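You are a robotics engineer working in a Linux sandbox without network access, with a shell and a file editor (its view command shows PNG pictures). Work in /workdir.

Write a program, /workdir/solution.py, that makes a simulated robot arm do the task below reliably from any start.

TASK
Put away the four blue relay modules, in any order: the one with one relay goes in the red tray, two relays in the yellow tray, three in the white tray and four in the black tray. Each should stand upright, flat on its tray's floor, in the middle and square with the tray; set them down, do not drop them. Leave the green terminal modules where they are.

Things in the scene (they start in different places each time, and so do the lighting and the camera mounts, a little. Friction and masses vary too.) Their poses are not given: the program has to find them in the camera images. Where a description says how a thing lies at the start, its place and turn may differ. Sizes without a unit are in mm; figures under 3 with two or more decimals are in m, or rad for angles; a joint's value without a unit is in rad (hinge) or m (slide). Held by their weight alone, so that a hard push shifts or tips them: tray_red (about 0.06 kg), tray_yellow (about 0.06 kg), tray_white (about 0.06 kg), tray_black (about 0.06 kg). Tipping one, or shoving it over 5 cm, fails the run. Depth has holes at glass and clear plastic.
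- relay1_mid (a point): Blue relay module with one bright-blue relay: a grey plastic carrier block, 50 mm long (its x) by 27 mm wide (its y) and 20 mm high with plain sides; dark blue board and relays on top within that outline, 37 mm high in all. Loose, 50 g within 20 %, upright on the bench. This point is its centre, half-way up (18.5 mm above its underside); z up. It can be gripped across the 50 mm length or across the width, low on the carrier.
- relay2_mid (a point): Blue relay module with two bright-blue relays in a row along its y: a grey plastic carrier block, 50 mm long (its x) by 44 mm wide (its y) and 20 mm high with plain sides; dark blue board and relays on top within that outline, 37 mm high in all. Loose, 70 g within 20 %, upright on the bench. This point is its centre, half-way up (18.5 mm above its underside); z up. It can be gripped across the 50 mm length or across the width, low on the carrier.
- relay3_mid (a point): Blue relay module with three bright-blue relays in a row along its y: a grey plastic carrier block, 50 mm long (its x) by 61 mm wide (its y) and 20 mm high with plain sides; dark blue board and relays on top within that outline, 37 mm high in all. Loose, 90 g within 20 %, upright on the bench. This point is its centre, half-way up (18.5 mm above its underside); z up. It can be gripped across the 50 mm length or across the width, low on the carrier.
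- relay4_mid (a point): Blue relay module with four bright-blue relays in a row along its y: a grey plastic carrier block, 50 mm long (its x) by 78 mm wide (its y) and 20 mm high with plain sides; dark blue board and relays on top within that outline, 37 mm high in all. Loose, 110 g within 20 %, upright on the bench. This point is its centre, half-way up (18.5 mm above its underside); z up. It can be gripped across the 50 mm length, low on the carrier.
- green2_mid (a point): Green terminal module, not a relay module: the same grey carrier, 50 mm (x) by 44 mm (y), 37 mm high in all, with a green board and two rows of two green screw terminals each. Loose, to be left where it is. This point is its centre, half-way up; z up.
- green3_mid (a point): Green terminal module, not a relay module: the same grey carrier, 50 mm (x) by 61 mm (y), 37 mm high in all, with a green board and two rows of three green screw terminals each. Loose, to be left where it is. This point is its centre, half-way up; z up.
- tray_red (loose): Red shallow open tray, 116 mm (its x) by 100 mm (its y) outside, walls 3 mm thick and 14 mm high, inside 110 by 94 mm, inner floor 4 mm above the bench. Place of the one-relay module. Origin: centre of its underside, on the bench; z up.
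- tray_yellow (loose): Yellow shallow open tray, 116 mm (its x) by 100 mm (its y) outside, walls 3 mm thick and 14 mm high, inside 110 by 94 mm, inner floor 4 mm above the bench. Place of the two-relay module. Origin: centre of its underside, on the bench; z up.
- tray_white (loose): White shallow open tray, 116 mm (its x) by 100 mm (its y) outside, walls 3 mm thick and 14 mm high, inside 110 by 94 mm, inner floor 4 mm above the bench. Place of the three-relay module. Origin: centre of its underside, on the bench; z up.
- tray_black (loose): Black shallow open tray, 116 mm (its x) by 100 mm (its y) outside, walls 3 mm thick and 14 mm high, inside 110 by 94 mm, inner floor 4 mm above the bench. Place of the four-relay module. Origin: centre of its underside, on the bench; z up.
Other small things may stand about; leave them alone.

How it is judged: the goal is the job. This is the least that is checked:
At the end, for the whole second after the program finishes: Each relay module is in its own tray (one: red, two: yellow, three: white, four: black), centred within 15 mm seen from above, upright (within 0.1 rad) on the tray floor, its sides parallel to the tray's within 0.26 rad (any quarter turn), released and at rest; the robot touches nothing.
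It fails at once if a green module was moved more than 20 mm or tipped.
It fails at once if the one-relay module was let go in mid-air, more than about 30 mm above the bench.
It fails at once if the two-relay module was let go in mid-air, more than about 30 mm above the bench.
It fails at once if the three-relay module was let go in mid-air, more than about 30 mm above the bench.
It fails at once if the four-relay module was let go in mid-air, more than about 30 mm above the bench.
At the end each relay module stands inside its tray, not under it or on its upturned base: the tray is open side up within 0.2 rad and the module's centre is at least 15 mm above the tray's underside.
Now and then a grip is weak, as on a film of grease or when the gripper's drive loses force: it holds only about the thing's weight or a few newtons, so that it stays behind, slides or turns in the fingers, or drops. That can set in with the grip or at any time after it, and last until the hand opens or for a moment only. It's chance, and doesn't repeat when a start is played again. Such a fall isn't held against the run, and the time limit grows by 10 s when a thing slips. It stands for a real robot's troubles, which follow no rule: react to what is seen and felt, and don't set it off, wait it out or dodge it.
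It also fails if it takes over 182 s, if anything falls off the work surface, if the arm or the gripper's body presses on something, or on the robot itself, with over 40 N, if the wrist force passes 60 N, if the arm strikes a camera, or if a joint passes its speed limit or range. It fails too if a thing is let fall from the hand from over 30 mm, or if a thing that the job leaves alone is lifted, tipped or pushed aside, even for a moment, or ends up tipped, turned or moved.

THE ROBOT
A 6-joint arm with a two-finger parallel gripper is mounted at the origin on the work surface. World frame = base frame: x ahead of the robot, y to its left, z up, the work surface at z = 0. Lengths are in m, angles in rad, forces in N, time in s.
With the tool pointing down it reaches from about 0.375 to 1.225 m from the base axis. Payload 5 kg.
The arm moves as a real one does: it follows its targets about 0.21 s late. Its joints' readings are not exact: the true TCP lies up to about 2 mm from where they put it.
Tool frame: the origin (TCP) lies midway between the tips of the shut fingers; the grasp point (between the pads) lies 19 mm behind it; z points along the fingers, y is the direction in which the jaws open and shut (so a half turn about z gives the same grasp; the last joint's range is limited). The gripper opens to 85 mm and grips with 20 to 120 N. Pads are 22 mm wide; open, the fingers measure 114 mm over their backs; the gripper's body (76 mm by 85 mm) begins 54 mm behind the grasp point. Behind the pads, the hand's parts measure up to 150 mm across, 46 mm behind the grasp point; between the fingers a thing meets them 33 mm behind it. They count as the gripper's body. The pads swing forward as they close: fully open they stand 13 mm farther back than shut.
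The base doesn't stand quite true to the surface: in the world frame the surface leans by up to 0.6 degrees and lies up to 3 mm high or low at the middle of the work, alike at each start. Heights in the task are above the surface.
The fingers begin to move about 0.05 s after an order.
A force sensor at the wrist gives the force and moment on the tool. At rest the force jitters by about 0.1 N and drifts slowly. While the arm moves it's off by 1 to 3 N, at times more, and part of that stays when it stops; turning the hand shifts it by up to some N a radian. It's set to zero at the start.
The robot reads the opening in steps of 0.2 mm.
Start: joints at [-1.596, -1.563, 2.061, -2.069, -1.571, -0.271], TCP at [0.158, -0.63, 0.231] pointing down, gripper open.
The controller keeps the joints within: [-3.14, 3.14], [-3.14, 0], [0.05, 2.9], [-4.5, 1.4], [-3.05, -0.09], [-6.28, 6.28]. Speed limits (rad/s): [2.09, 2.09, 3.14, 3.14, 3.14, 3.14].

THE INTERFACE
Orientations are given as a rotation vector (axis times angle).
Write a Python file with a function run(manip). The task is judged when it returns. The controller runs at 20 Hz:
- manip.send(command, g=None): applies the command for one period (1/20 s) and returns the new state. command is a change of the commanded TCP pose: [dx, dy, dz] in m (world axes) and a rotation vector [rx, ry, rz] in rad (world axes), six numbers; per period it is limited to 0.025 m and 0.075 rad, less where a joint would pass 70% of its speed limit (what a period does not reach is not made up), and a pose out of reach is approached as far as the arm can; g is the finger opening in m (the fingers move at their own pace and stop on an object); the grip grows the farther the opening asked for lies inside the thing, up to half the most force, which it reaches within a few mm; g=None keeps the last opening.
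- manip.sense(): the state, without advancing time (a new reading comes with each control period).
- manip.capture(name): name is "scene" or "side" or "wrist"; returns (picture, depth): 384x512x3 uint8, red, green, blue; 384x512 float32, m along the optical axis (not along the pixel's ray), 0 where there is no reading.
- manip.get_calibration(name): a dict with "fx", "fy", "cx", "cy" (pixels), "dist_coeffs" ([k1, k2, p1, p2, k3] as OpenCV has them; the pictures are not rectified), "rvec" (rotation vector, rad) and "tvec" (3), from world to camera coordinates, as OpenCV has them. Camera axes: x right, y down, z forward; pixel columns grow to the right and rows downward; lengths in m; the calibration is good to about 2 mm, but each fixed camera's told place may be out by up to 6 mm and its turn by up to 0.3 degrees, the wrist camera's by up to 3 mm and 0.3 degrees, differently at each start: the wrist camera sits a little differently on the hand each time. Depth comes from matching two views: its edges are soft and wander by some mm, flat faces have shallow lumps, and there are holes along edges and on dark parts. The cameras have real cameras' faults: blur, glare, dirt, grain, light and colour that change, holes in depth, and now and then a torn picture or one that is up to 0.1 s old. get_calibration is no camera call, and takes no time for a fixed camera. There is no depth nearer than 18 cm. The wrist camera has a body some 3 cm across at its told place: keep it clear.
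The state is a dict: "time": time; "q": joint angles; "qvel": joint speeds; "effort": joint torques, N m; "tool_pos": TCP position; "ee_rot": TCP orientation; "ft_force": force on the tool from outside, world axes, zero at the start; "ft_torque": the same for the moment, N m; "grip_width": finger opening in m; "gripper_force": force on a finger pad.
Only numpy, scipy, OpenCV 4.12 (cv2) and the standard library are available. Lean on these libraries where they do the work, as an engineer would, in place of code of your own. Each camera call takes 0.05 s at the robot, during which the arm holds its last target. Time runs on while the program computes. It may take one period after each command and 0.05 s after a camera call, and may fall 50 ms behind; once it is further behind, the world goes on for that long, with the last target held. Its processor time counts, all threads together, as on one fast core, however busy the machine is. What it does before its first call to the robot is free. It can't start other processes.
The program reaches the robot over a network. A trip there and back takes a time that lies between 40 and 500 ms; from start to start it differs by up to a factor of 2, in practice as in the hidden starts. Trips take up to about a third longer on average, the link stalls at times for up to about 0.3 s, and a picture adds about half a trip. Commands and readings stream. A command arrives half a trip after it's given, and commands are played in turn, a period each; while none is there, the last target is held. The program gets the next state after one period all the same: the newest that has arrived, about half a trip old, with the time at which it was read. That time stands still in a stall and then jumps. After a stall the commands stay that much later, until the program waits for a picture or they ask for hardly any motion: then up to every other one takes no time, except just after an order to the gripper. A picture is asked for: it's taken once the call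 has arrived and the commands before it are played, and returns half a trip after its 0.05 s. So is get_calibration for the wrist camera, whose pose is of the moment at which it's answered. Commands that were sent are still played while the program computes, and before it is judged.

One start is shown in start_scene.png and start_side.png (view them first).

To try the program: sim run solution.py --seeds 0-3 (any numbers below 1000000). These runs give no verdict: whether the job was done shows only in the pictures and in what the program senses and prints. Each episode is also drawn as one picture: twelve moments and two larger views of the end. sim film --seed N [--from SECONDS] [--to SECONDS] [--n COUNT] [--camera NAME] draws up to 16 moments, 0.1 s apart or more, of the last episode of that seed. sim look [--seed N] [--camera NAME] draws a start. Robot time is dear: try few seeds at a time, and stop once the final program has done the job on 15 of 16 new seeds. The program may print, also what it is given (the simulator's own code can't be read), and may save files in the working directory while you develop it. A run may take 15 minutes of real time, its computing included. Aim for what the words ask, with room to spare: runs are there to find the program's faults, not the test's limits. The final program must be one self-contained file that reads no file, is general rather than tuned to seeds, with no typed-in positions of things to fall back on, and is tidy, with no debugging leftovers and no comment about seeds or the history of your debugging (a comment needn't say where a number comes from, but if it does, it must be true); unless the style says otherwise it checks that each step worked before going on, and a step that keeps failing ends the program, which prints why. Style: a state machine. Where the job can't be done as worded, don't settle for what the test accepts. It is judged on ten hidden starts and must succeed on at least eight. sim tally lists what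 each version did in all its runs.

View /workdir/start_scene.png

View /workdir/start_side.png

```bash
cd /workdir; ls -la; sim --help; nproc; python3 -V
```

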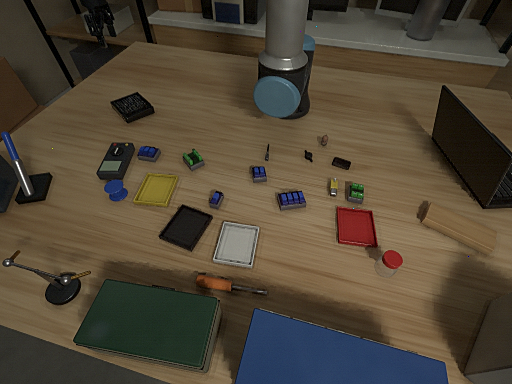

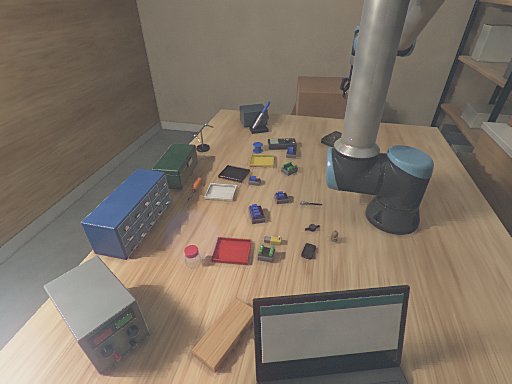

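```text
total 612
drwxr-xr-x  3 agent agent   4096 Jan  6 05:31 .
drwxr-xr-x 23 root  root    4096 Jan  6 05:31 ..
drwxr-xr-x  2 agent agent   4096 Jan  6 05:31 pics
-rw-r--r--  1 agent agent 307654 Jan  1  1970 start_scene.png
-rw-r--r--  1 agent agent 302894 Jan  1  1970 start_side.png
usage: sim [-h] {run,look,film,tally} ...

positional arguments:
  {run,look,film,tally}

options:
  -h, --help            show this help message and exit
4
Python 3.13.15
```

```bash
cd /workdir; sim run --help; sim look --help; sim film --help; sim tally; ls pics; for s in 1 2 3; do sim look --seed $s; done; sim look --seed 1 --camera wrist; ls pics
```

```text
usage: sim run [-h] [--seeds SEEDS] [--film] program

positional arguments:
  program

options:
  -h, --help     show this help message and exit
  --seeds SEEDS
  --film
usage: sim look [-h] [--seed SEED] [--camera CAMERA]

options:
  -h, --help       show this help message and exit
  --seed SEED
  --camera CAMERA
usage: sim film [-h] [--seed SEED] [--from START] [--to STOP] [--n N]
                [--camera CAMERA]

options:
  -h, --help       show this help message and exit
  --seed SEED
  --from START
  --to STOP
  --n N
  --camera CAMERA
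no runs yet
picture: /workdir/pics/look_1.png
picture: /workdir/pics/look_2.png
picture: /workdir/pics/look_3.png
picture: /workdir/pics/look_4.png
look_1.png
look_2.png
look_3.png
look_4.png
```

View /workdir/pics/look_1.png

View /workdir/pics/look_2.png

View /workdir/pics/look_3.png

View /workdir/pics/look_4.png

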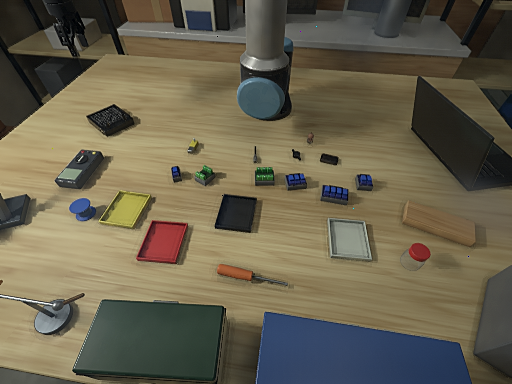

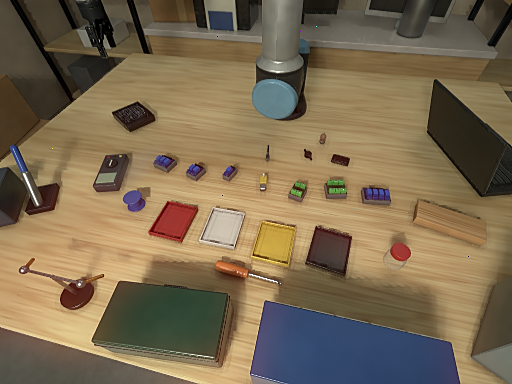

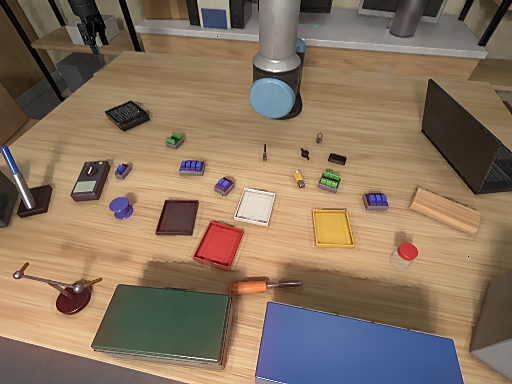

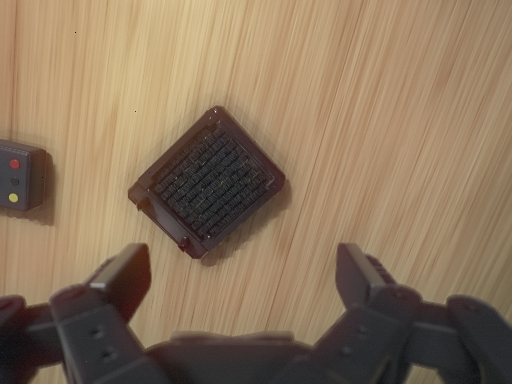

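```bash
cd /workdir; mkdir -p data; cat > probe.py <<'E'
import numpy as np, pickle, time
def run(m):
    s=m.sense(); print(s)
    D={}
    for c in ['scene','side','wrist']:
        im,d=m.capture(c); cal=m.get_calibration(c); print(c,cal, m.sense()['time'])
        D[c]=(im,d,cal)
    D['s']=m.sense()
    pickle.dump(D,open('data/probe.pkl','wb'))
E
sim run probe.py --seeds 1; ls data
```

```text
seed 1: ran (2.93 s)
  peaks (forces smoothed over 0.04 s; joint_speed as a share of its limit): {'wrist_N': 0.05, 'joint_speed': 0.0}
  printed:
    {'time': 0.0, 'q': array([-1.59599961, -1.56329859,  2.06120029, -2.0688018 , -1.57079907,
           -0.27099863]), 'qvel': array([-6.64113161e-05,  4.94581169e-04, -1.45635870e-03, -2.23933890e-05,
            2.30475511e-03,  1.47808805e-03]), 'effort': array([-2.61302150e-01, -4.14490547e+01, -4.16048548e+01, -4.13179549e+00,
            6.36059363e-03,  7.73450090e-03]), 'tool_pos': array([ 0.15816082, -0.63048509,  0.2313453 ]), 'ee_rot': array([ 2.47694265e+00, -1.93231087e+00,  9.35156014e-05]), 'ft_force': array([0., 0., 0.]), 'ft_torque': array([0.00852863, 0.00568543, 0.00321368]), 'gripper_force': 0.0, 'grip_width': 0.085428}
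    scene {'fx': 269.36888888888893, 'fy': 269.36888888888893, 'cx': 255.5, 'cy': 191.5, 'dist_coeffs': array([ 0.003 , -0.0001,  0.    ,  0.    ,  0.    ]), 'rvec': array([ 1.67452036,  1.95971087, -0.71644262]), 'tvec': array([ 0.05835714, -0.35641146,  1.13869105])} 0.3083
    side {'fx': 293.384, 'fy': 293.432, 'cx': 256.524, 'cy': 185.292, 'dist_coeffs': array([-3.283e-02,  3.659e-02, -2.300e-04,  3.000e-05, -1.260e-02]), 'rvec': array([ 0.24712563, -2.70426145,  1.35970443]), 'tvec': array([0.50841321, 0.08263685, 1.10519693])} 0.6667
    wrist {'fx': 312.72800000000007, 'fy': 312.368, 'cx': 257.1, 'cy': 194.53199999999998, 'dist_coeffs': array([-0.05466,  0.06127, -0.00058,  0.00097, -0.02018]), 'rvec': array([-0.37730265,  3.06027506,  0.4009392 ]), 'tvec': array([-0.00477619,  0.59535446,  0.54575567])} 1.4583
1 run
probe.pkl
```

```bash
cd /workdir; cat > a.py <<'E'
import numpy as np, pickle, cv2
from scipy.spatial.transform import Rotation as R
np.set_printoptions(precision=4,suppress=True)
D=pickle.load(open('data/probe.pkl','rb'))
s=D['s']; Rt=R.from_rotvec(s['ee_rot']).as_matrix(); print(Rt)
outs=[]
for c in ['scene','side','wrist']:
    im,d,cal=D[c]; Rc=R.from_rotvec(cal['rvec']).as_matrix(); p=-Rc.T@cal['tvec']; print(c,p); print(Rc.T)
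    if c=='wrist': print('in tool',Rt.T@(p-s['tool_pos'])); print(Rt.T@Rc.T)
    K=np.array([[cal['fx'],0,cal['cx']],[0,cal['fy'],cal['cy']],[0,0,1]])
    u,v=np.meshgrid(np.arange(512),np.arange(384))
    n=cv2.undistortPoints(np.stack([u,v],-1).reshape(-1,1,2).astype(np.float32),K,cal['dist_coeffs']).reshape(384,512,2)
    P=np.dstack([n*d[...,None],d])@Rc+p
    h=cv2.applyColorMap(np.clip((P[...,2]+.015)/.07*255,0,255).astype(np.uint8),cv2.COLORMAP_JET); h[d==0]=0
    outs.append(np.hstack([im[...,::-1],h]))
    if c!='wrist':
        X,Y=np.meshgrid(np.arange(0.1,1.2,.002),np.arange(-.8,.8,.002),indexing='ij')
        uv=cv2.projectPoints(np.stack([X,Y,0*X],-1).reshape(-1,3),cal['rvec'],cal['tvec'],K,cal['dist_coeffs'])[0].reshape(*X.shape,2).astype(np.float32)
        o=cv2.remap(im,uv[...,0],uv[...,1],cv2.INTER_LINEAR)
        o[::50]=0;o[:,::50]=0
        cv2.imwrite(f'pics/o_{c}.png',o[...,::-1])
cv2.imwrite('pics/a.png',np.vstack(outs))
E
python3 a.py
```

View /workdir/pics/a.png

View /workdir/pics/o_scene.png

```text
[[ 0.2433 -0.9699 -0.    ]
 [-0.9699 -0.2433 -0.0001]
 [ 0.0001  0.     -1.    ]]
scene [1.0116 0.0885 0.6293]
[[-0.1516  0.7476 -0.6466]
 [ 0.9884  0.1225 -0.09  ]
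 [ 0.0119 -0.6527 -0.7575]]
side [0.3239 0.9182 0.734 ]
[[-0.9813 -0.0977  0.1657]
 [-0.1913  0.587  -0.7867]
 [-0.0204 -0.8037 -0.5947]]
wrist [ 0.1694 -0.6955  0.3739]
[[-0.97   -0.2346 -0.063 ]
 [-0.2429  0.9373  0.2498]
 [ 0.0004  0.2577 -0.9662]]
in tool [ 0.0659  0.0049 -0.1426]
[[-0.0004 -0.9662 -0.2577]
 [ 1.     -0.0005  0.0002]
 [-0.0004 -0.2577  0.9662]]
```

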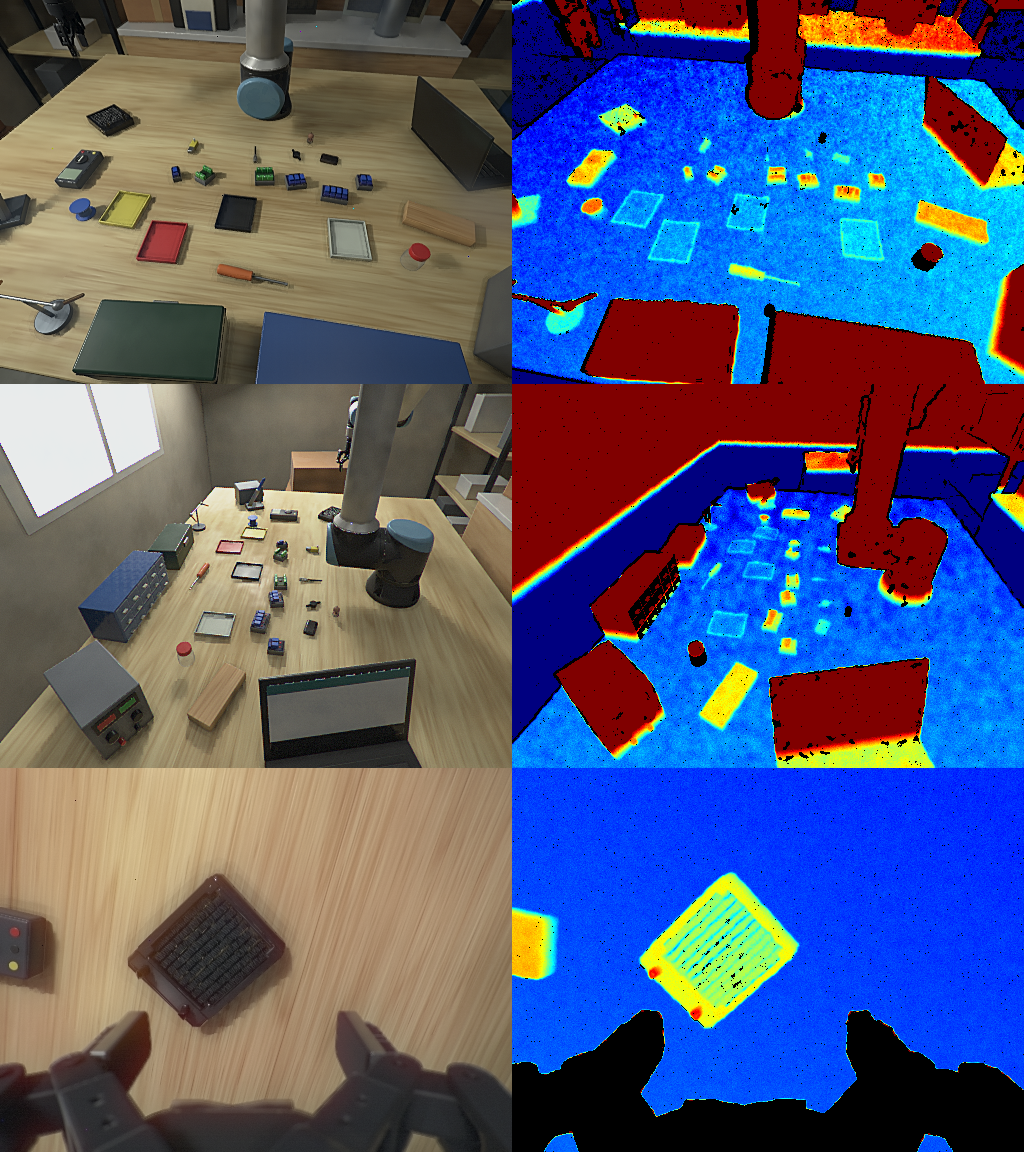

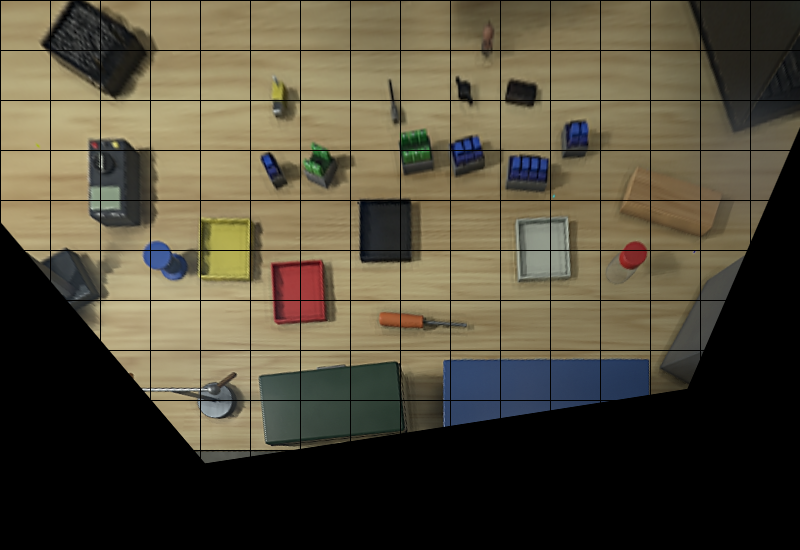

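```bash
cd /workdir; cat > probe2.py <<'E'
import numpy as np, pickle, time, os
from scipy.spatial.transform import Rotation as R
def down(yaw): return R.from_euler('z',yaw)*R.from_euler('x',np.pi)
def run(m):
    s=m.sense(); log=[]; shots=[]
    cp=s['tool_pos'].copy(); cr=R.from_rotvec(s['ee_rot'])
    def snap(c):
        im,d=m.capture(c); cal=m.get_calibration(c); shots.append((c,im,d,cal,m.send(np.zeros(6))))
    def move(p,r):
        nonlocal cp,cr
        dp=np.array(p)-cp; dr=(r*cr.inv()).as_rotvec()
        n=int(max(np.linalg.norm(dp)/.018,np.linalg.norm(dr)/.06)*1.57)+4
        f=np.diff((1-np.cos(np.linspace(0,np.pi,n+1)))/2)
        for k in f:
            s=m.send(np.r_[dp*k,dr*k]); log.append(s)
        cp=np.array(p); cr=r
        for i in range(16):
            s=m.send(np.zeros(6)); log.append(s)
        print(round(s['time'],2),n,((s['tool_pos']-cp)*1000).round(2),(R.from_rotvec(s['ee_rot'])*r.inv()).magnitude().round(4),s['q'].round(2),s['ft_force'].round(2))
    snap('scene'); snap('side')
    for p,y in [((.42,-.25,.13),0),((.62,-.22,.16),0),((.56,0,.28),0),((.62,.2,.16),0),((.42,.25,.13),1.57),((.42,0,.13),-1.57)]:
        move(p,down(y)); snap('wrist')
    pickle.dump((shots,log),open('data/s%d.pkl'%len([f for f in os.listdir('data') if f[0]=='s']),'wb'))
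E
for s in 0 2 3 4; do sim run probe2.py --seeds $s; done; ls data
```

```text
seed 0: stopped at 4.00 s: the program stopped with an error, or used up its computing time (4.0 s)
  peaks (forces smoothed over 0.04 s; joint_speed as a share of its limit): {'wrist_N': 0.88, 'joint_speed': 0.25}
  printed:
    Traceback (most recent call last):
      File "/workdir/probe2.py", line 22, in run
        move(p,down(y)); snap('wrist')
        ~~~~^^^^^^^^^^^
      File "/workdir/probe2.py", line 19, in move
        print(round(s['time'],2),n,((s['tool_pos']-cp)*1000).round(2),(R.from_rotvec(s['ee_rot'])*r.inv()).magnitude().round(4),s['q'].round(2),s['ft_force'].round(2))
                                                                      ^^^^^^^^^^^^^^^^^^^^^^^^^^^^^^^^^^^^^^^^^^^^^^^^^^^^^^
    AttributeError: 'float' object has no attribute 'round'
seed 0 drawn, picture: /workdir/pics/film_2_0.png
1 run
seed 2: stopped at 4.02 s: the program stopped with an error, or used up its computing time (4.02 s)
  peaks (forces smoothed over 0.04 s; joint_speed as a share of its limit): {'wrist_N': 0.67, 'joint_speed': 0.25}
  printed:
    Traceback (most recent call last):
      File "/workdir/probe2.py", line 22, in run
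        move(p,down(y)); snap('wrist')
        ~~~~^^^^^^^^^^^
      File "/workdir/probe2.py", line 19, in move
        print(round(s['time'],2),n,((s['tool_pos']-cp)*1000).round(2),(R.from_rotvec(s['ee_rot'])*r.inv()).magnitude().round(4),s['q'].round(2),s['ft_force'].round(2))
                                                                      ^^^^^^^^^^^^^^^^^^^^^^^^^^^^^^^^^^^^^^^^^^^^^^^^^^^^^^
    AttributeError: 'float' object has no attribute 'round'
seed 2 drawn, picture: /workdir/pics/film_3_2.png
1 run
seed 3: stopped at 4.23 s: the program stopped with an error, or used up its computing time (4.23 s)
  peaks (forces smoothed over 0.04 s; joint_speed as a share of its limit): {'wrist_N': 0.86, 'joint_speed': 0.25}
  printed:
    Traceback (most recent call last):
      File "/workdir/probe2.py", line 22, in run
        move(p,down(y)); snap('wrist')
        ~~~~^^^^^^^^^^^
      File "/workdir/probe2.py", line 19, in move
        print(round(s['time'],2),n,((s['tool_pos']-cp)*1000).round(2),(R.from_rotvec(s['ee_rot'])*r.inv()).magnitude().round(4),s['q'].round(2),s['ft_force'].round(2))
                                                                      ^^^^^^^^^^^^^^^^^^^^^^^^^^^^^^^^^^^^^^^^^^^^^^^^^^^^^^
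    AttributeError: 'float' object has no attribute 'round'
seed 3 drawn, picture: /workdir/pics/film_4_3.png
1 run
seed 4: stopped at 4.46 s: the program stopped with an error, or used up its computing time (4.46 s)
  peaks (forces smoothed over 0.04 s; joint_speed as a share of its limit): {'wrist_N': 0.84, 'joint_speed': 0.25}
  printed:
    Traceback (most recent call last):
      File "/workdir/probe2.py", line 22, in run
        move(p,down(y)); snap('wrist')
        ~~~~^^^^^^^^^^^
      File "/workdir/probe2.py", line 19, in move
        print(round(s['time'],2),n,((s['tool_pos']-cp)*1000).round(2),(R.from_rotvec(s['ee_rot'])*r.inv()).magnitude().round(4),s['q'].round(2),s['ft_force'].round(2))
                                                                      ^^^^^^^^^^^^^^^^^^^^^^^^^^^^^^^^^^^^^^^^^^^^^^^^^^^^^^
    AttributeError: 'float' object has no attribute 'round'
seed 4 drawn, picture: /workdir/pics/film_5_4.png
1 run
probe.pkl
```

```bash
cd /workdir; sed -i 's/(R.from_rotvec(s\[.ee_rot.\])\*r.inv()).magnitude().round(4)/round((R.from_rotvec(s["ee_rot"])*r.inv()).magnitude(),4)/' probe2.py; for s in 0 2 3 4; do sim run probe2.py --seeds $s | tee out.txt; grep -q Traceback out.txt && break; done; ls data
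```

```text
seed 0: ran (24.1 s)
  peaks (forces smoothed over 0.04 s; joint_speed as a share of its limit): {'wrist_N': 1.07, 'joint_speed': 0.31}
  printed:
    3.88 45 [-0.07 -0.1   0.03] 0.0004 [-0.9  -1.74  2.43 -2.27 -1.57 -0.9 ] [-9.68 -5.09 -0.1 ]
    6.52 21 [-0.21 -0.04 -0.03] 0.0 [-0.61 -1.48  2.12 -2.21 -1.57 -0.61] [-9.74 -4.97 -0.01]
    9.39 26 [ 0.06 -0.15 -0.07] 0.0 [-0.32 -1.76  2.15 -1.95 -1.57 -0.32] [-9.8  -4.74  0.09]
    12.22 25 [-0.05 -0.14  0.07] 0.0 [ 0.04 -1.49  2.13 -2.21 -1.57  0.04] [-9.88 -4.65 -0.03]
    16.03 45 [ 0.05 -0.01  0.01] 0.0004 [ 0.17 -1.74  2.43 -2.27 -1.57 -1.4 ] [ -5.24 -16.5    0.05]
    21.78 86 [0.   0.03 0.  ] 0.0005 [-0.43 -1.89  2.54 -2.21 -1.57  1.14] [ 2.28 -0.43 -0.1 ]
seed 0 drawn, picture: /workdir/pics/film_6_0.png
1 run
seed 2: ran (24.54 s)
  peaks (forces smoothed over 0.04 s; joint_speed as a share of its limit): {'wrist_N': 1.13, 'joint_speed': 0.31}
  printed:
    3.88 45 [-0.08 -0.12  0.03] 0.0004 [-0.9  -1.74  2.43 -2.27 -1.57 -0.9 ] [-0.58  2.55  0.21]
    6.54 21 [-0.32 -0.06 -0.05] 0.0 [-0.61 -1.48  2.12 -2.21 -1.57 -0.61] [-0.39  2.33 -0.04]
    9.46 26 [ 0.05 -0.14 -0.06] 0.0 [-0.32 -1.76  2.15 -1.95 -1.57 -0.32] [-0.45  2.59  0.33]
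    12.29 25 [-0.09 -0.25  0.13] 0.0001 [ 0.04 -1.49  2.13 -2.21 -1.57  0.04] [-0.42  2.5  -0.32]
    16.13 45 [ 0.05 -0.01  0.01] 0.0005 [ 0.17 -1.74  2.43 -2.27 -1.57 -1.4 ] [-3.47  2.33  0.15]
    22.05 86 [0.   0.05 0.  ] 0.0008 [-0.43 -1.89  2.54 -2.21 -1.57  1.14] [ 0.04 -0.83 -0.04]
seed 2 drawn, picture: /workdir/pics/film_7_2.png
1 run
seed 3: ran (25.3 s)
  peaks (forces smoothed over 0.04 s; joint_speed as a share of its limit): {'wrist_N': 1.12, 'joint_speed': 0.3}
  printed:
    4.08 45 [-0.15 -0.2   0.05] 0.0008 [-0.9  -1.74  2.43 -2.27 -1.57 -0.9 ] [-2.47  0.2  -0.08]
    6.78 21 [-0.48 -0.09 -0.07] 0.0 [-0.61 -1.48  2.12 -2.21 -1.57 -0.61] [-2.06  0.02 -0.01]
    9.85 26 [ 0.1  -0.27 -0.13] 0.0001 [-0.32 -1.76  2.15 -1.95 -1.57 -0.32] [-2.07  0.16 -0.11]
    12.86 25 [-0.12 -0.35  0.18] 0.0001 [ 0.04 -1.49  2.13 -2.21 -1.57  0.04] [-2.25  0.09 -0.29]
    16.83 45 [ 0.26 -0.06  0.04] 0.0022 [ 0.17 -1.74  2.43 -2.27 -1.57 -1.4 ] [-2.71 -2.24 -0.32]
    22.76 86 [-0.    0.05 -0.  ] 0.0007 [-0.43 -1.89  2.54 -2.21 -1.57  1.14] [ 0.42 -0.25 -0.08]
seed 3 drawn, picture: /workdir/pics/film_8_3.png
1 run
seed 4: ran (26.58 s)
  peaks (forces smoothed over 0.04 s; joint_speed as a share of its limit): {'wrist_N': 1.08, 'joint_speed': 0.31}
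  printed:
    4.19 45 [-0.71 -1.03  0.26] 0.0037 [-0.9  -1.74  2.43 -2.26 -1.57 -0.9 ] [ 5.12 -2.12 -0.21]
    7.33 21 [-0.76 -0.15 -0.11] 0.0001 [-0.61 -1.48  2.12 -2.21 -1.57 -0.61] [ 5.61 -1.32  0.18]
    10.5 26 [ 0.22 -0.58 -0.27] 0.0002 [-0.32 -1.76  2.15 -1.95 -1.57 -0.32] [ 4.81 -1.77 -0.03]
    13.62 25 [-0.14 -0.44  0.24] 0.0001 [ 0.04 -1.49  2.13 -2.21 -1.57  0.04] [ 5.17 -1.25 -0.08]
    17.7 45 [ 0.28 -0.07  0.04] 0.0024 [ 0.17 -1.74  2.43 -2.27 -1.57 -1.39] [7.83 4.2  0.  ]
    23.82 86 [0.   0.09 0.  ] 0.0012 [-0.43 -1.89  2.54 -2.21 -1.57  1.14] [-0.57  1.04  0.2 ]
seed 4 drawn, picture: /workdir/pics/film_9_4.png
1 run
probe.pkl
s0.pkl
s1.pkl
s2.pkl
s3.pkl
```

```bash
cd /workdir; cat > a.py <<'E'
import numpy as np, pickle, cv2,sys
from scipy.spatial.transform import Rotation as R
np.set_printoptions(precision=4,suppress=True,linewidth=150)
for k in range(4):
  shots,log=pickle.load(open(f'data/s{k}.pkl','rb'))
  outs=[]
  for c,im,d,cal,s in shots:
    Rt=R.from_rotvec(s['ee_rot']).as_matrix()
    Rc=R.from_rotvec(cal['rvec']).as_matrix(); p=-Rc.T@cal['tvec']
    K=np.array([[cal['fx'],0,cal['cx']],[0,cal['fy'],cal['cy']],[0,0,1]])
    u,v=np.meshgrid(np.arange(512),np.arange(384))
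    n=cv2.undistortPoints(np.stack([u,v],-1).reshape(-1,1,2).astype(np.float32),K,cal['dist_coeffs']).reshape(384,512,2)
    P=np.dstack([n*d[...,None],d])@Rc+p
    Q=P[(d>0)&(abs(P[...,2])<.02)&(P[...,0]>.2)&(abs(P[...,1])<.5)]
    A=np.c_[Q[:,0]-.5,Q[:,1],np.ones(len(Q))]; w=np.ones(len(Q),bool)
    for t in [.008,.004,.003,.002,.002]:
        co=np.linalg.lstsq(A[w],Q[w,2],rcond=None)[0]; r=Q[:,2]-A@co; w=abs(r)<t
    print(k,c,'plane',co*1000,'sd',r[abs(r)<.004].std().round(4), (Rt.T@(p-s['tool_pos']))*1000 if c=='wrist' else '',R.from_matrix(Rt.T@Rc.T).as_rotvec() if c=='wrist' else '')
    H=P[...,2]-((P[...,0]-.5)*co[0]+P[...,1]*co[1]+co[2])
    h=cv2.applyColorMap(np.clip((H+.005)/.05*255,0,255).astype(np.uint8),cv2.COLORMAP_JET); h[d==0]=0
    if c=='wrist': outs.append(np.hstack([im[...,::-1],h]))
  cv2.imwrite(f'pics/a{k}.png',np.hstack([np.vstack(outs[:3]),np.vstack(outs[3:])]))
  F=np.array([s['ft_force'] for s in log]); print('fz range',F[:,2].min(),F[:,2].max())
E
python3 a.py
```

View /workdir/pics/a0.png

View /workdir/pics/a1.png

```text
0 scene plane [-2.816  10.409   8.3837] sd 0.0017  
0 side plane [-2.9802  8.7825 -3.1719] sd 0.0017  
0 wrist plane [1.3861 9.035  3.9312] sd 0.001 [  65.8624    4.9129 -142.582 ] [-0.2049 -0.2044  1.5615]
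0 wrist plane [1.7574 9.1763 3.603 ] sd 0.0012 [  65.8623    4.9141 -142.5853] [-0.2049 -0.2044  1.5615]
0 wrist plane [2.4294 9.6114 3.4878] sd 0.0013 [  65.8615    4.9151 -142.5842] [-0.2049 -0.2044  1.5615]
0 wrist plane [2.529  9.9021 2.282 ] sd 0.0012 [  65.8623    4.9151 -142.586 ] [-0.2049 -0.2044  1.5615]
0 wrist plane [-0.9371  5.5847  3.3949] sd 0.0009 [  65.8609    4.9147 -142.583 ] [-0.2049 -0.2044  1.5615]
0 wrist plane [6.3952 6.3796 3.9281] sd 0.0008 [  65.8613    4.9132 -142.5852] [-0.2049 -0.2044  1.5615]
fz range -1.1685097597870304 0.8598978168768792
1 scene plane [-0.1108 10.6867 -1.0336] sd 0.0017  
1 side plane [5.9739 6.8827 2.7828] sd 0.0018  
1 wrist plane [2.2865 2.511  2.3162] sd 0.0007 [  65.8626    4.9121 -142.5823] [-0.2049 -0.2044  1.5615]
1 wrist plane [2.9347 2.7431 2.1346] sd 0.0012 [  65.8621    4.9127 -142.5821] [-0.2049 -0.2044  1.5615]
1 wrist plane [3.9122 3.1246 4.0693] sd 0.0014 [  65.8618    4.9135 -142.5845] [-0.2049 -0.2044  1.5615]
1 wrist plane [3.6136 3.3653 3.5403] sd 0.0013 [  65.8635    4.9134 -142.5828] [-0.2049 -0.2044  1.5615]
1 wrist plane [5.5859 6.6655 3.5772] sd 0.0009 [  65.8607    4.9133 -142.5821] [-0.2049 -0.2044  1.5615]
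1 wrist plane [-0.0339  5.2572  3.3483] sd 0.0009 [  65.864     4.9108 -142.585 ] [-0.2049 -0.2044  1.5615]
fz range -1.567168814078977 1.0149510384227511
2 scene plane [ 2.2789  4.8466 -1.1711] sd 0.0017  
2 side plane [1.7667 0.8593 5.4246] sd 0.0017  
2 wrist plane [0.7584 7.1183 3.2838] sd 0.0007 [  65.862     4.9126 -142.582 ] [-0.2049 -0.2044  1.5615]
2 wrist plane [ 1.2926 10.9795  4.3342] sd 0.0015 [  65.8611    4.9138 -142.5844] [-0.2049 -0.2044  1.5615]
2 wrist plane [1.8545 7.6474 3.1152] sd 0.0013 [  65.8632    4.9139 -142.588 ] [-0.2049 -0.2044  1.5615]
2 wrist plane [1.651  7.9109 2.6341] sd 0.0012 [  65.8617    4.9125 -142.5851] [-0.2049 -0.2044  1.5615]
2 wrist plane [1.049  5.0413 3.6035] sd 0.001 [  65.8604    4.9141 -142.5842] [-0.2049 -0.2044  1.5615]
2 wrist plane [4.5665 6.8601 3.687 ] sd 0.001 [  65.8621    4.9153 -142.5817] [-0.2049 -0.2044  1.5615]
fz range -1.3551535703848934 1.3569534229545426
3 scene plane [-3.3211  5.8666  7.8008] sd 0.0017  
3 side plane [-1.2317  7.3579 -2.7132] sd 0.0018  
3 wrist plane [ 0.705   5.8363 -0.8974] sd 0.001 [  65.861     4.9129 -142.5801] [-0.2049 -0.2044  1.5615]
3 wrist plane [ 1.4568  6.169  -1.0913] sd 0.0012 [  65.8612    4.9131 -142.5858] [-0.2049 -0.2044  1.5615]
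3 wrist plane [ 1.7182  6.4483 -0.899 ] sd 0.0012 [  65.8625    4.9143 -142.5853] [-0.2049 -0.2044  1.5615]
3 wrist plane [ 1.752   7.0237 -1.1077] sd 0.0012 [  65.8618    4.9163 -142.5806] [-0.2049 -0.2044  1.5615]
3 wrist plane [6.8278 5.9734 0.3442] sd 0.0014 [  65.8619    4.9168 -142.5848] [-0.2049 -0.2044  1.5615]
3 wrist plane [ 3.1604  6.9817 -0.2949] sd 0.0008 [  65.8617    4.914  -142.5858] [-0.2049 -0.2044  1.5615]
fz range -0.937562406216288 1.3020717952294403
```

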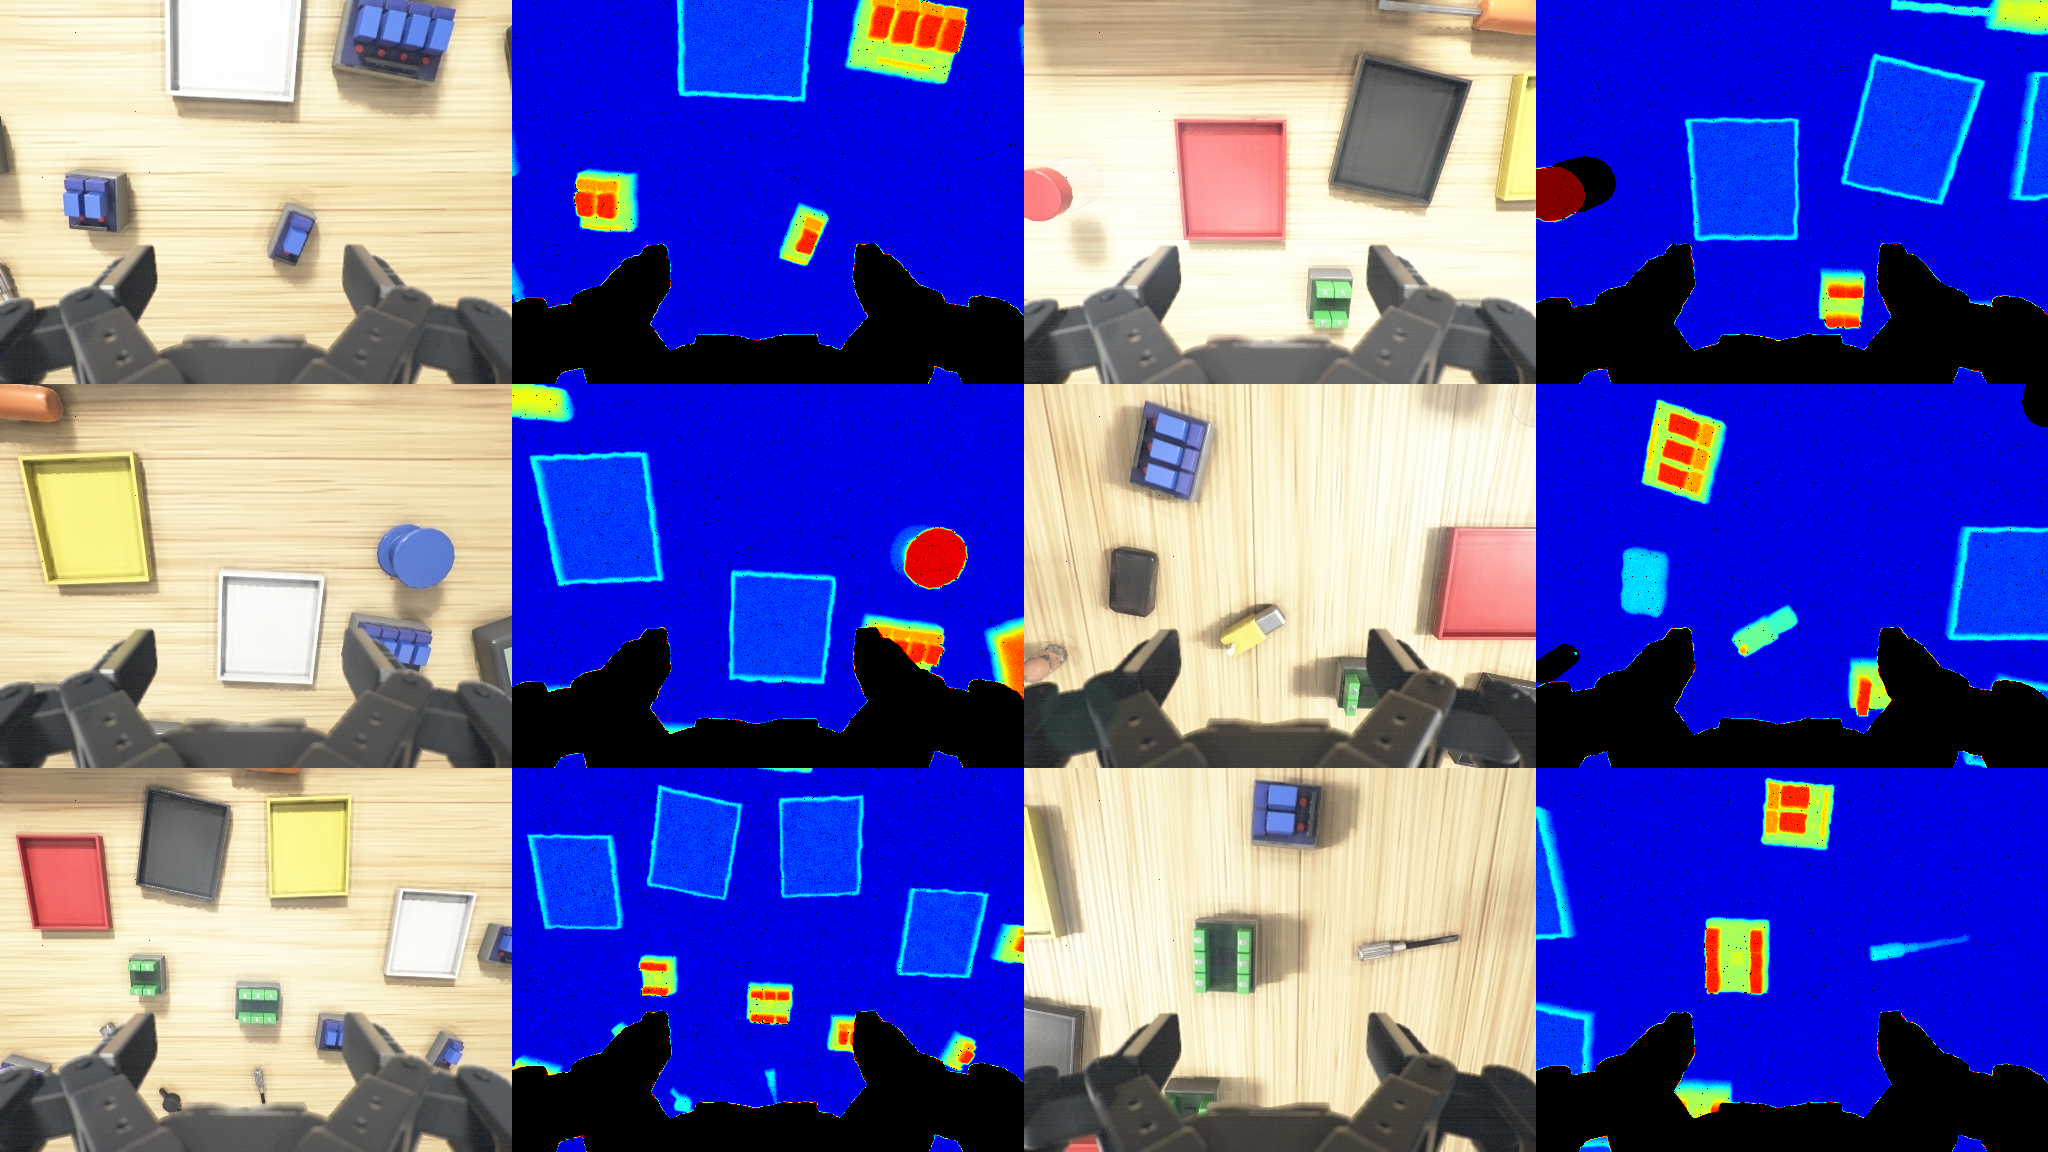

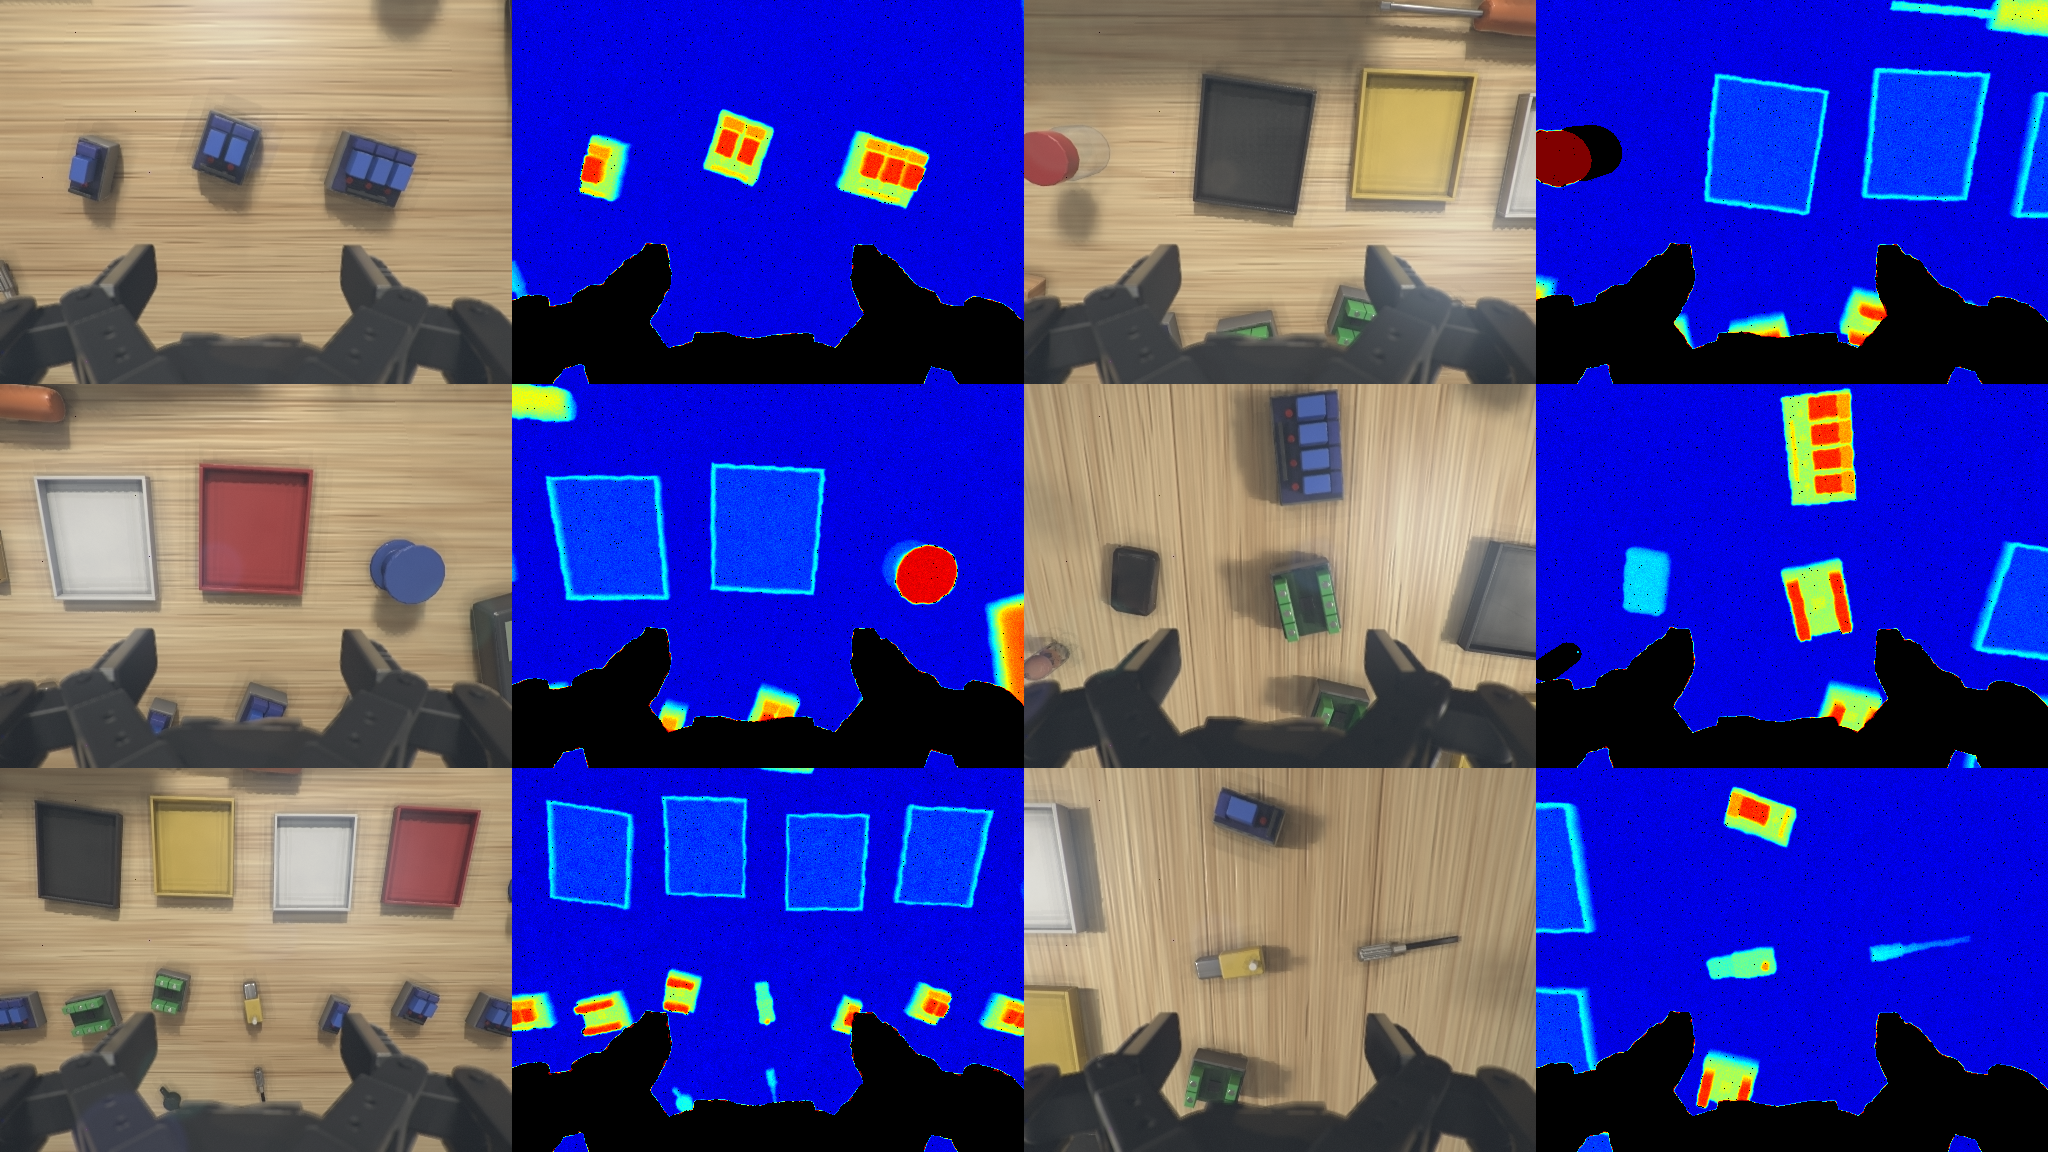

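```bash
cd /workdir; cat > probe3.py <<'E'
import numpy as np, pickle, os
def run(m):
    shots=[(c,*m.capture(c),m.get_calibration(c),None) for c in ('scene','side')]
    pickle.dump((shots,[]),open('data/f%d.pkl'%int(m.get_calibration('scene')['tvec'][0]*1e6),'wb'))
E
sim run probe3.py --seeds 5-18 | grep -c ran; ls data
cat > b.py <<'E'
import numpy as np, pickle, cv2,sys
from scipy.spatial.transform import Rotation as R
np.set_printoptions(precision=1,suppress=True,linewidth=220)
outs=[]
for k,i in [(1,2),(1,6),(1,7),(0,7),(0,6),(0,2)]:
    c,im,d,cal,s=pickle.load(open(f'data/s{k}.pkl','rb'))[0][i]
    Rc=R.from_rotvec(cal['rvec']).as_matrix(); p=-Rc.T@cal['tvec']
    K=np.array([[cal['fx'],0,cal['cx']],[0,cal['fy'],cal['cy']],[0,0,1]])
    u,v=np.meshgrid(np.arange(512),np.arange(384))
    n=cv2.undistortPoints(np.stack([u,v],-1).reshape(-1,1,2).astype(np.float32),K,cal['dist_coeffs']).reshape(384,512,2)
    P=np.dstack([n*d[...,None],d])@Rc+p
    Q=P[(d>0)&(abs(P[...,2])<.02)]
    A=np.c_[Q[:,0],Q[:,1],np.ones(len(Q))]; w=np.ones(len(Q),bool)
    for t in [.008,.004,.003,.002,.002]:
        co=np.linalg.lstsq(A[w],Q[w,2],rcond=None)[0]; r=Q[:,2]-A@co; w=abs(r)<t
    P[...,2]-=P[...,0]*co[0]+P[...,1]*co[1]+co[2]
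    M=((P[...,2]>.016)&(d>0)).astype(np.uint8)
    N,L,st,ce=cv2.connectedComponentsWithStats(M)
    j=min([j for j in range(1,N) if st[j,4]>800 and im[L==j][:,2].mean()>im[L==j][:,1].mean()+8],key=lambda j:np.hypot(ce[j,0]-256,ce[j,1]-110))
    q=P[L==j]*1000; (cx,cy),(a,b),an=cv2.minAreaRect(q[:,:2].astype(np.float32)); print(a,b,an)
    if abs(a-50)>abs(b-50): an+=90
    q=P[d>0]*1000; col=im[d>0]
    q=R.from_euler('z',-an,degrees=True).apply(q-[cx,cy,0]); ok=(abs(q[:,0])<35)&(abs(q[:,1])<48); q=q[ok]; col=col[ok]
    if q[q[:,2]>34,0].mean()<0: q[:,:2]*=-1
    o=np.zeros((700,500,3),np.uint8)
    for g in range(-40,41,10):
        o[:,250+g*6]=70
    for g in range(0,41,10): o[300-g*6]=70; o[650-g*6]=70
    for a,cc in zip(q,col):
        if abs(a[1])<q[q[:,2]>34,1].max()-1: cv2.circle(o,(int(250+a[0]*6),int(300-a[2]*6)),1,np.minimum(255,cc[::-1]*1.6).tolist(),-1)
        if -3<a[0]<9: cv2.circle(o,(int(250+a[1]*6),int(650-a[2]*6)),1,np.minimum(255,cc[::-1]*1.6).tolist(),-1)
    outs.append(o)
cv2.imwrite('pics/b.png',np.vstack([np.hstack(outs[:3]),np.hstack(outs[3:])]))
E
python3 b.py
```

View /workdir/pics/b.png

```text
14
f100747.pkl
f103994.pkl
f104786.pkl
f110778.pkl
f133654.pkl
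f62165.pkl
f68016.pkl
f68093.pkl
f73720.pkl
f88496.pkl
f89805.pkl
f91440.pkl
f91709.pkl
f94921.pkl
probe.pkl
s0.pkl
s1.pkl
s2.pkl
s3.pkl
44.67191696166992 50.368690490722656 69.817138671875
50.01301193237305 78.5831527709961 6.161012172698975
27.713109970092773 50.09296417236328 71.26513671875
44.81188201904297 50.28031921386719 84.78179168701172
61.224365234375 51.80025100708008 71.48471069335938
27.499624252319336 51.19623565673828 70.56939697265625
```

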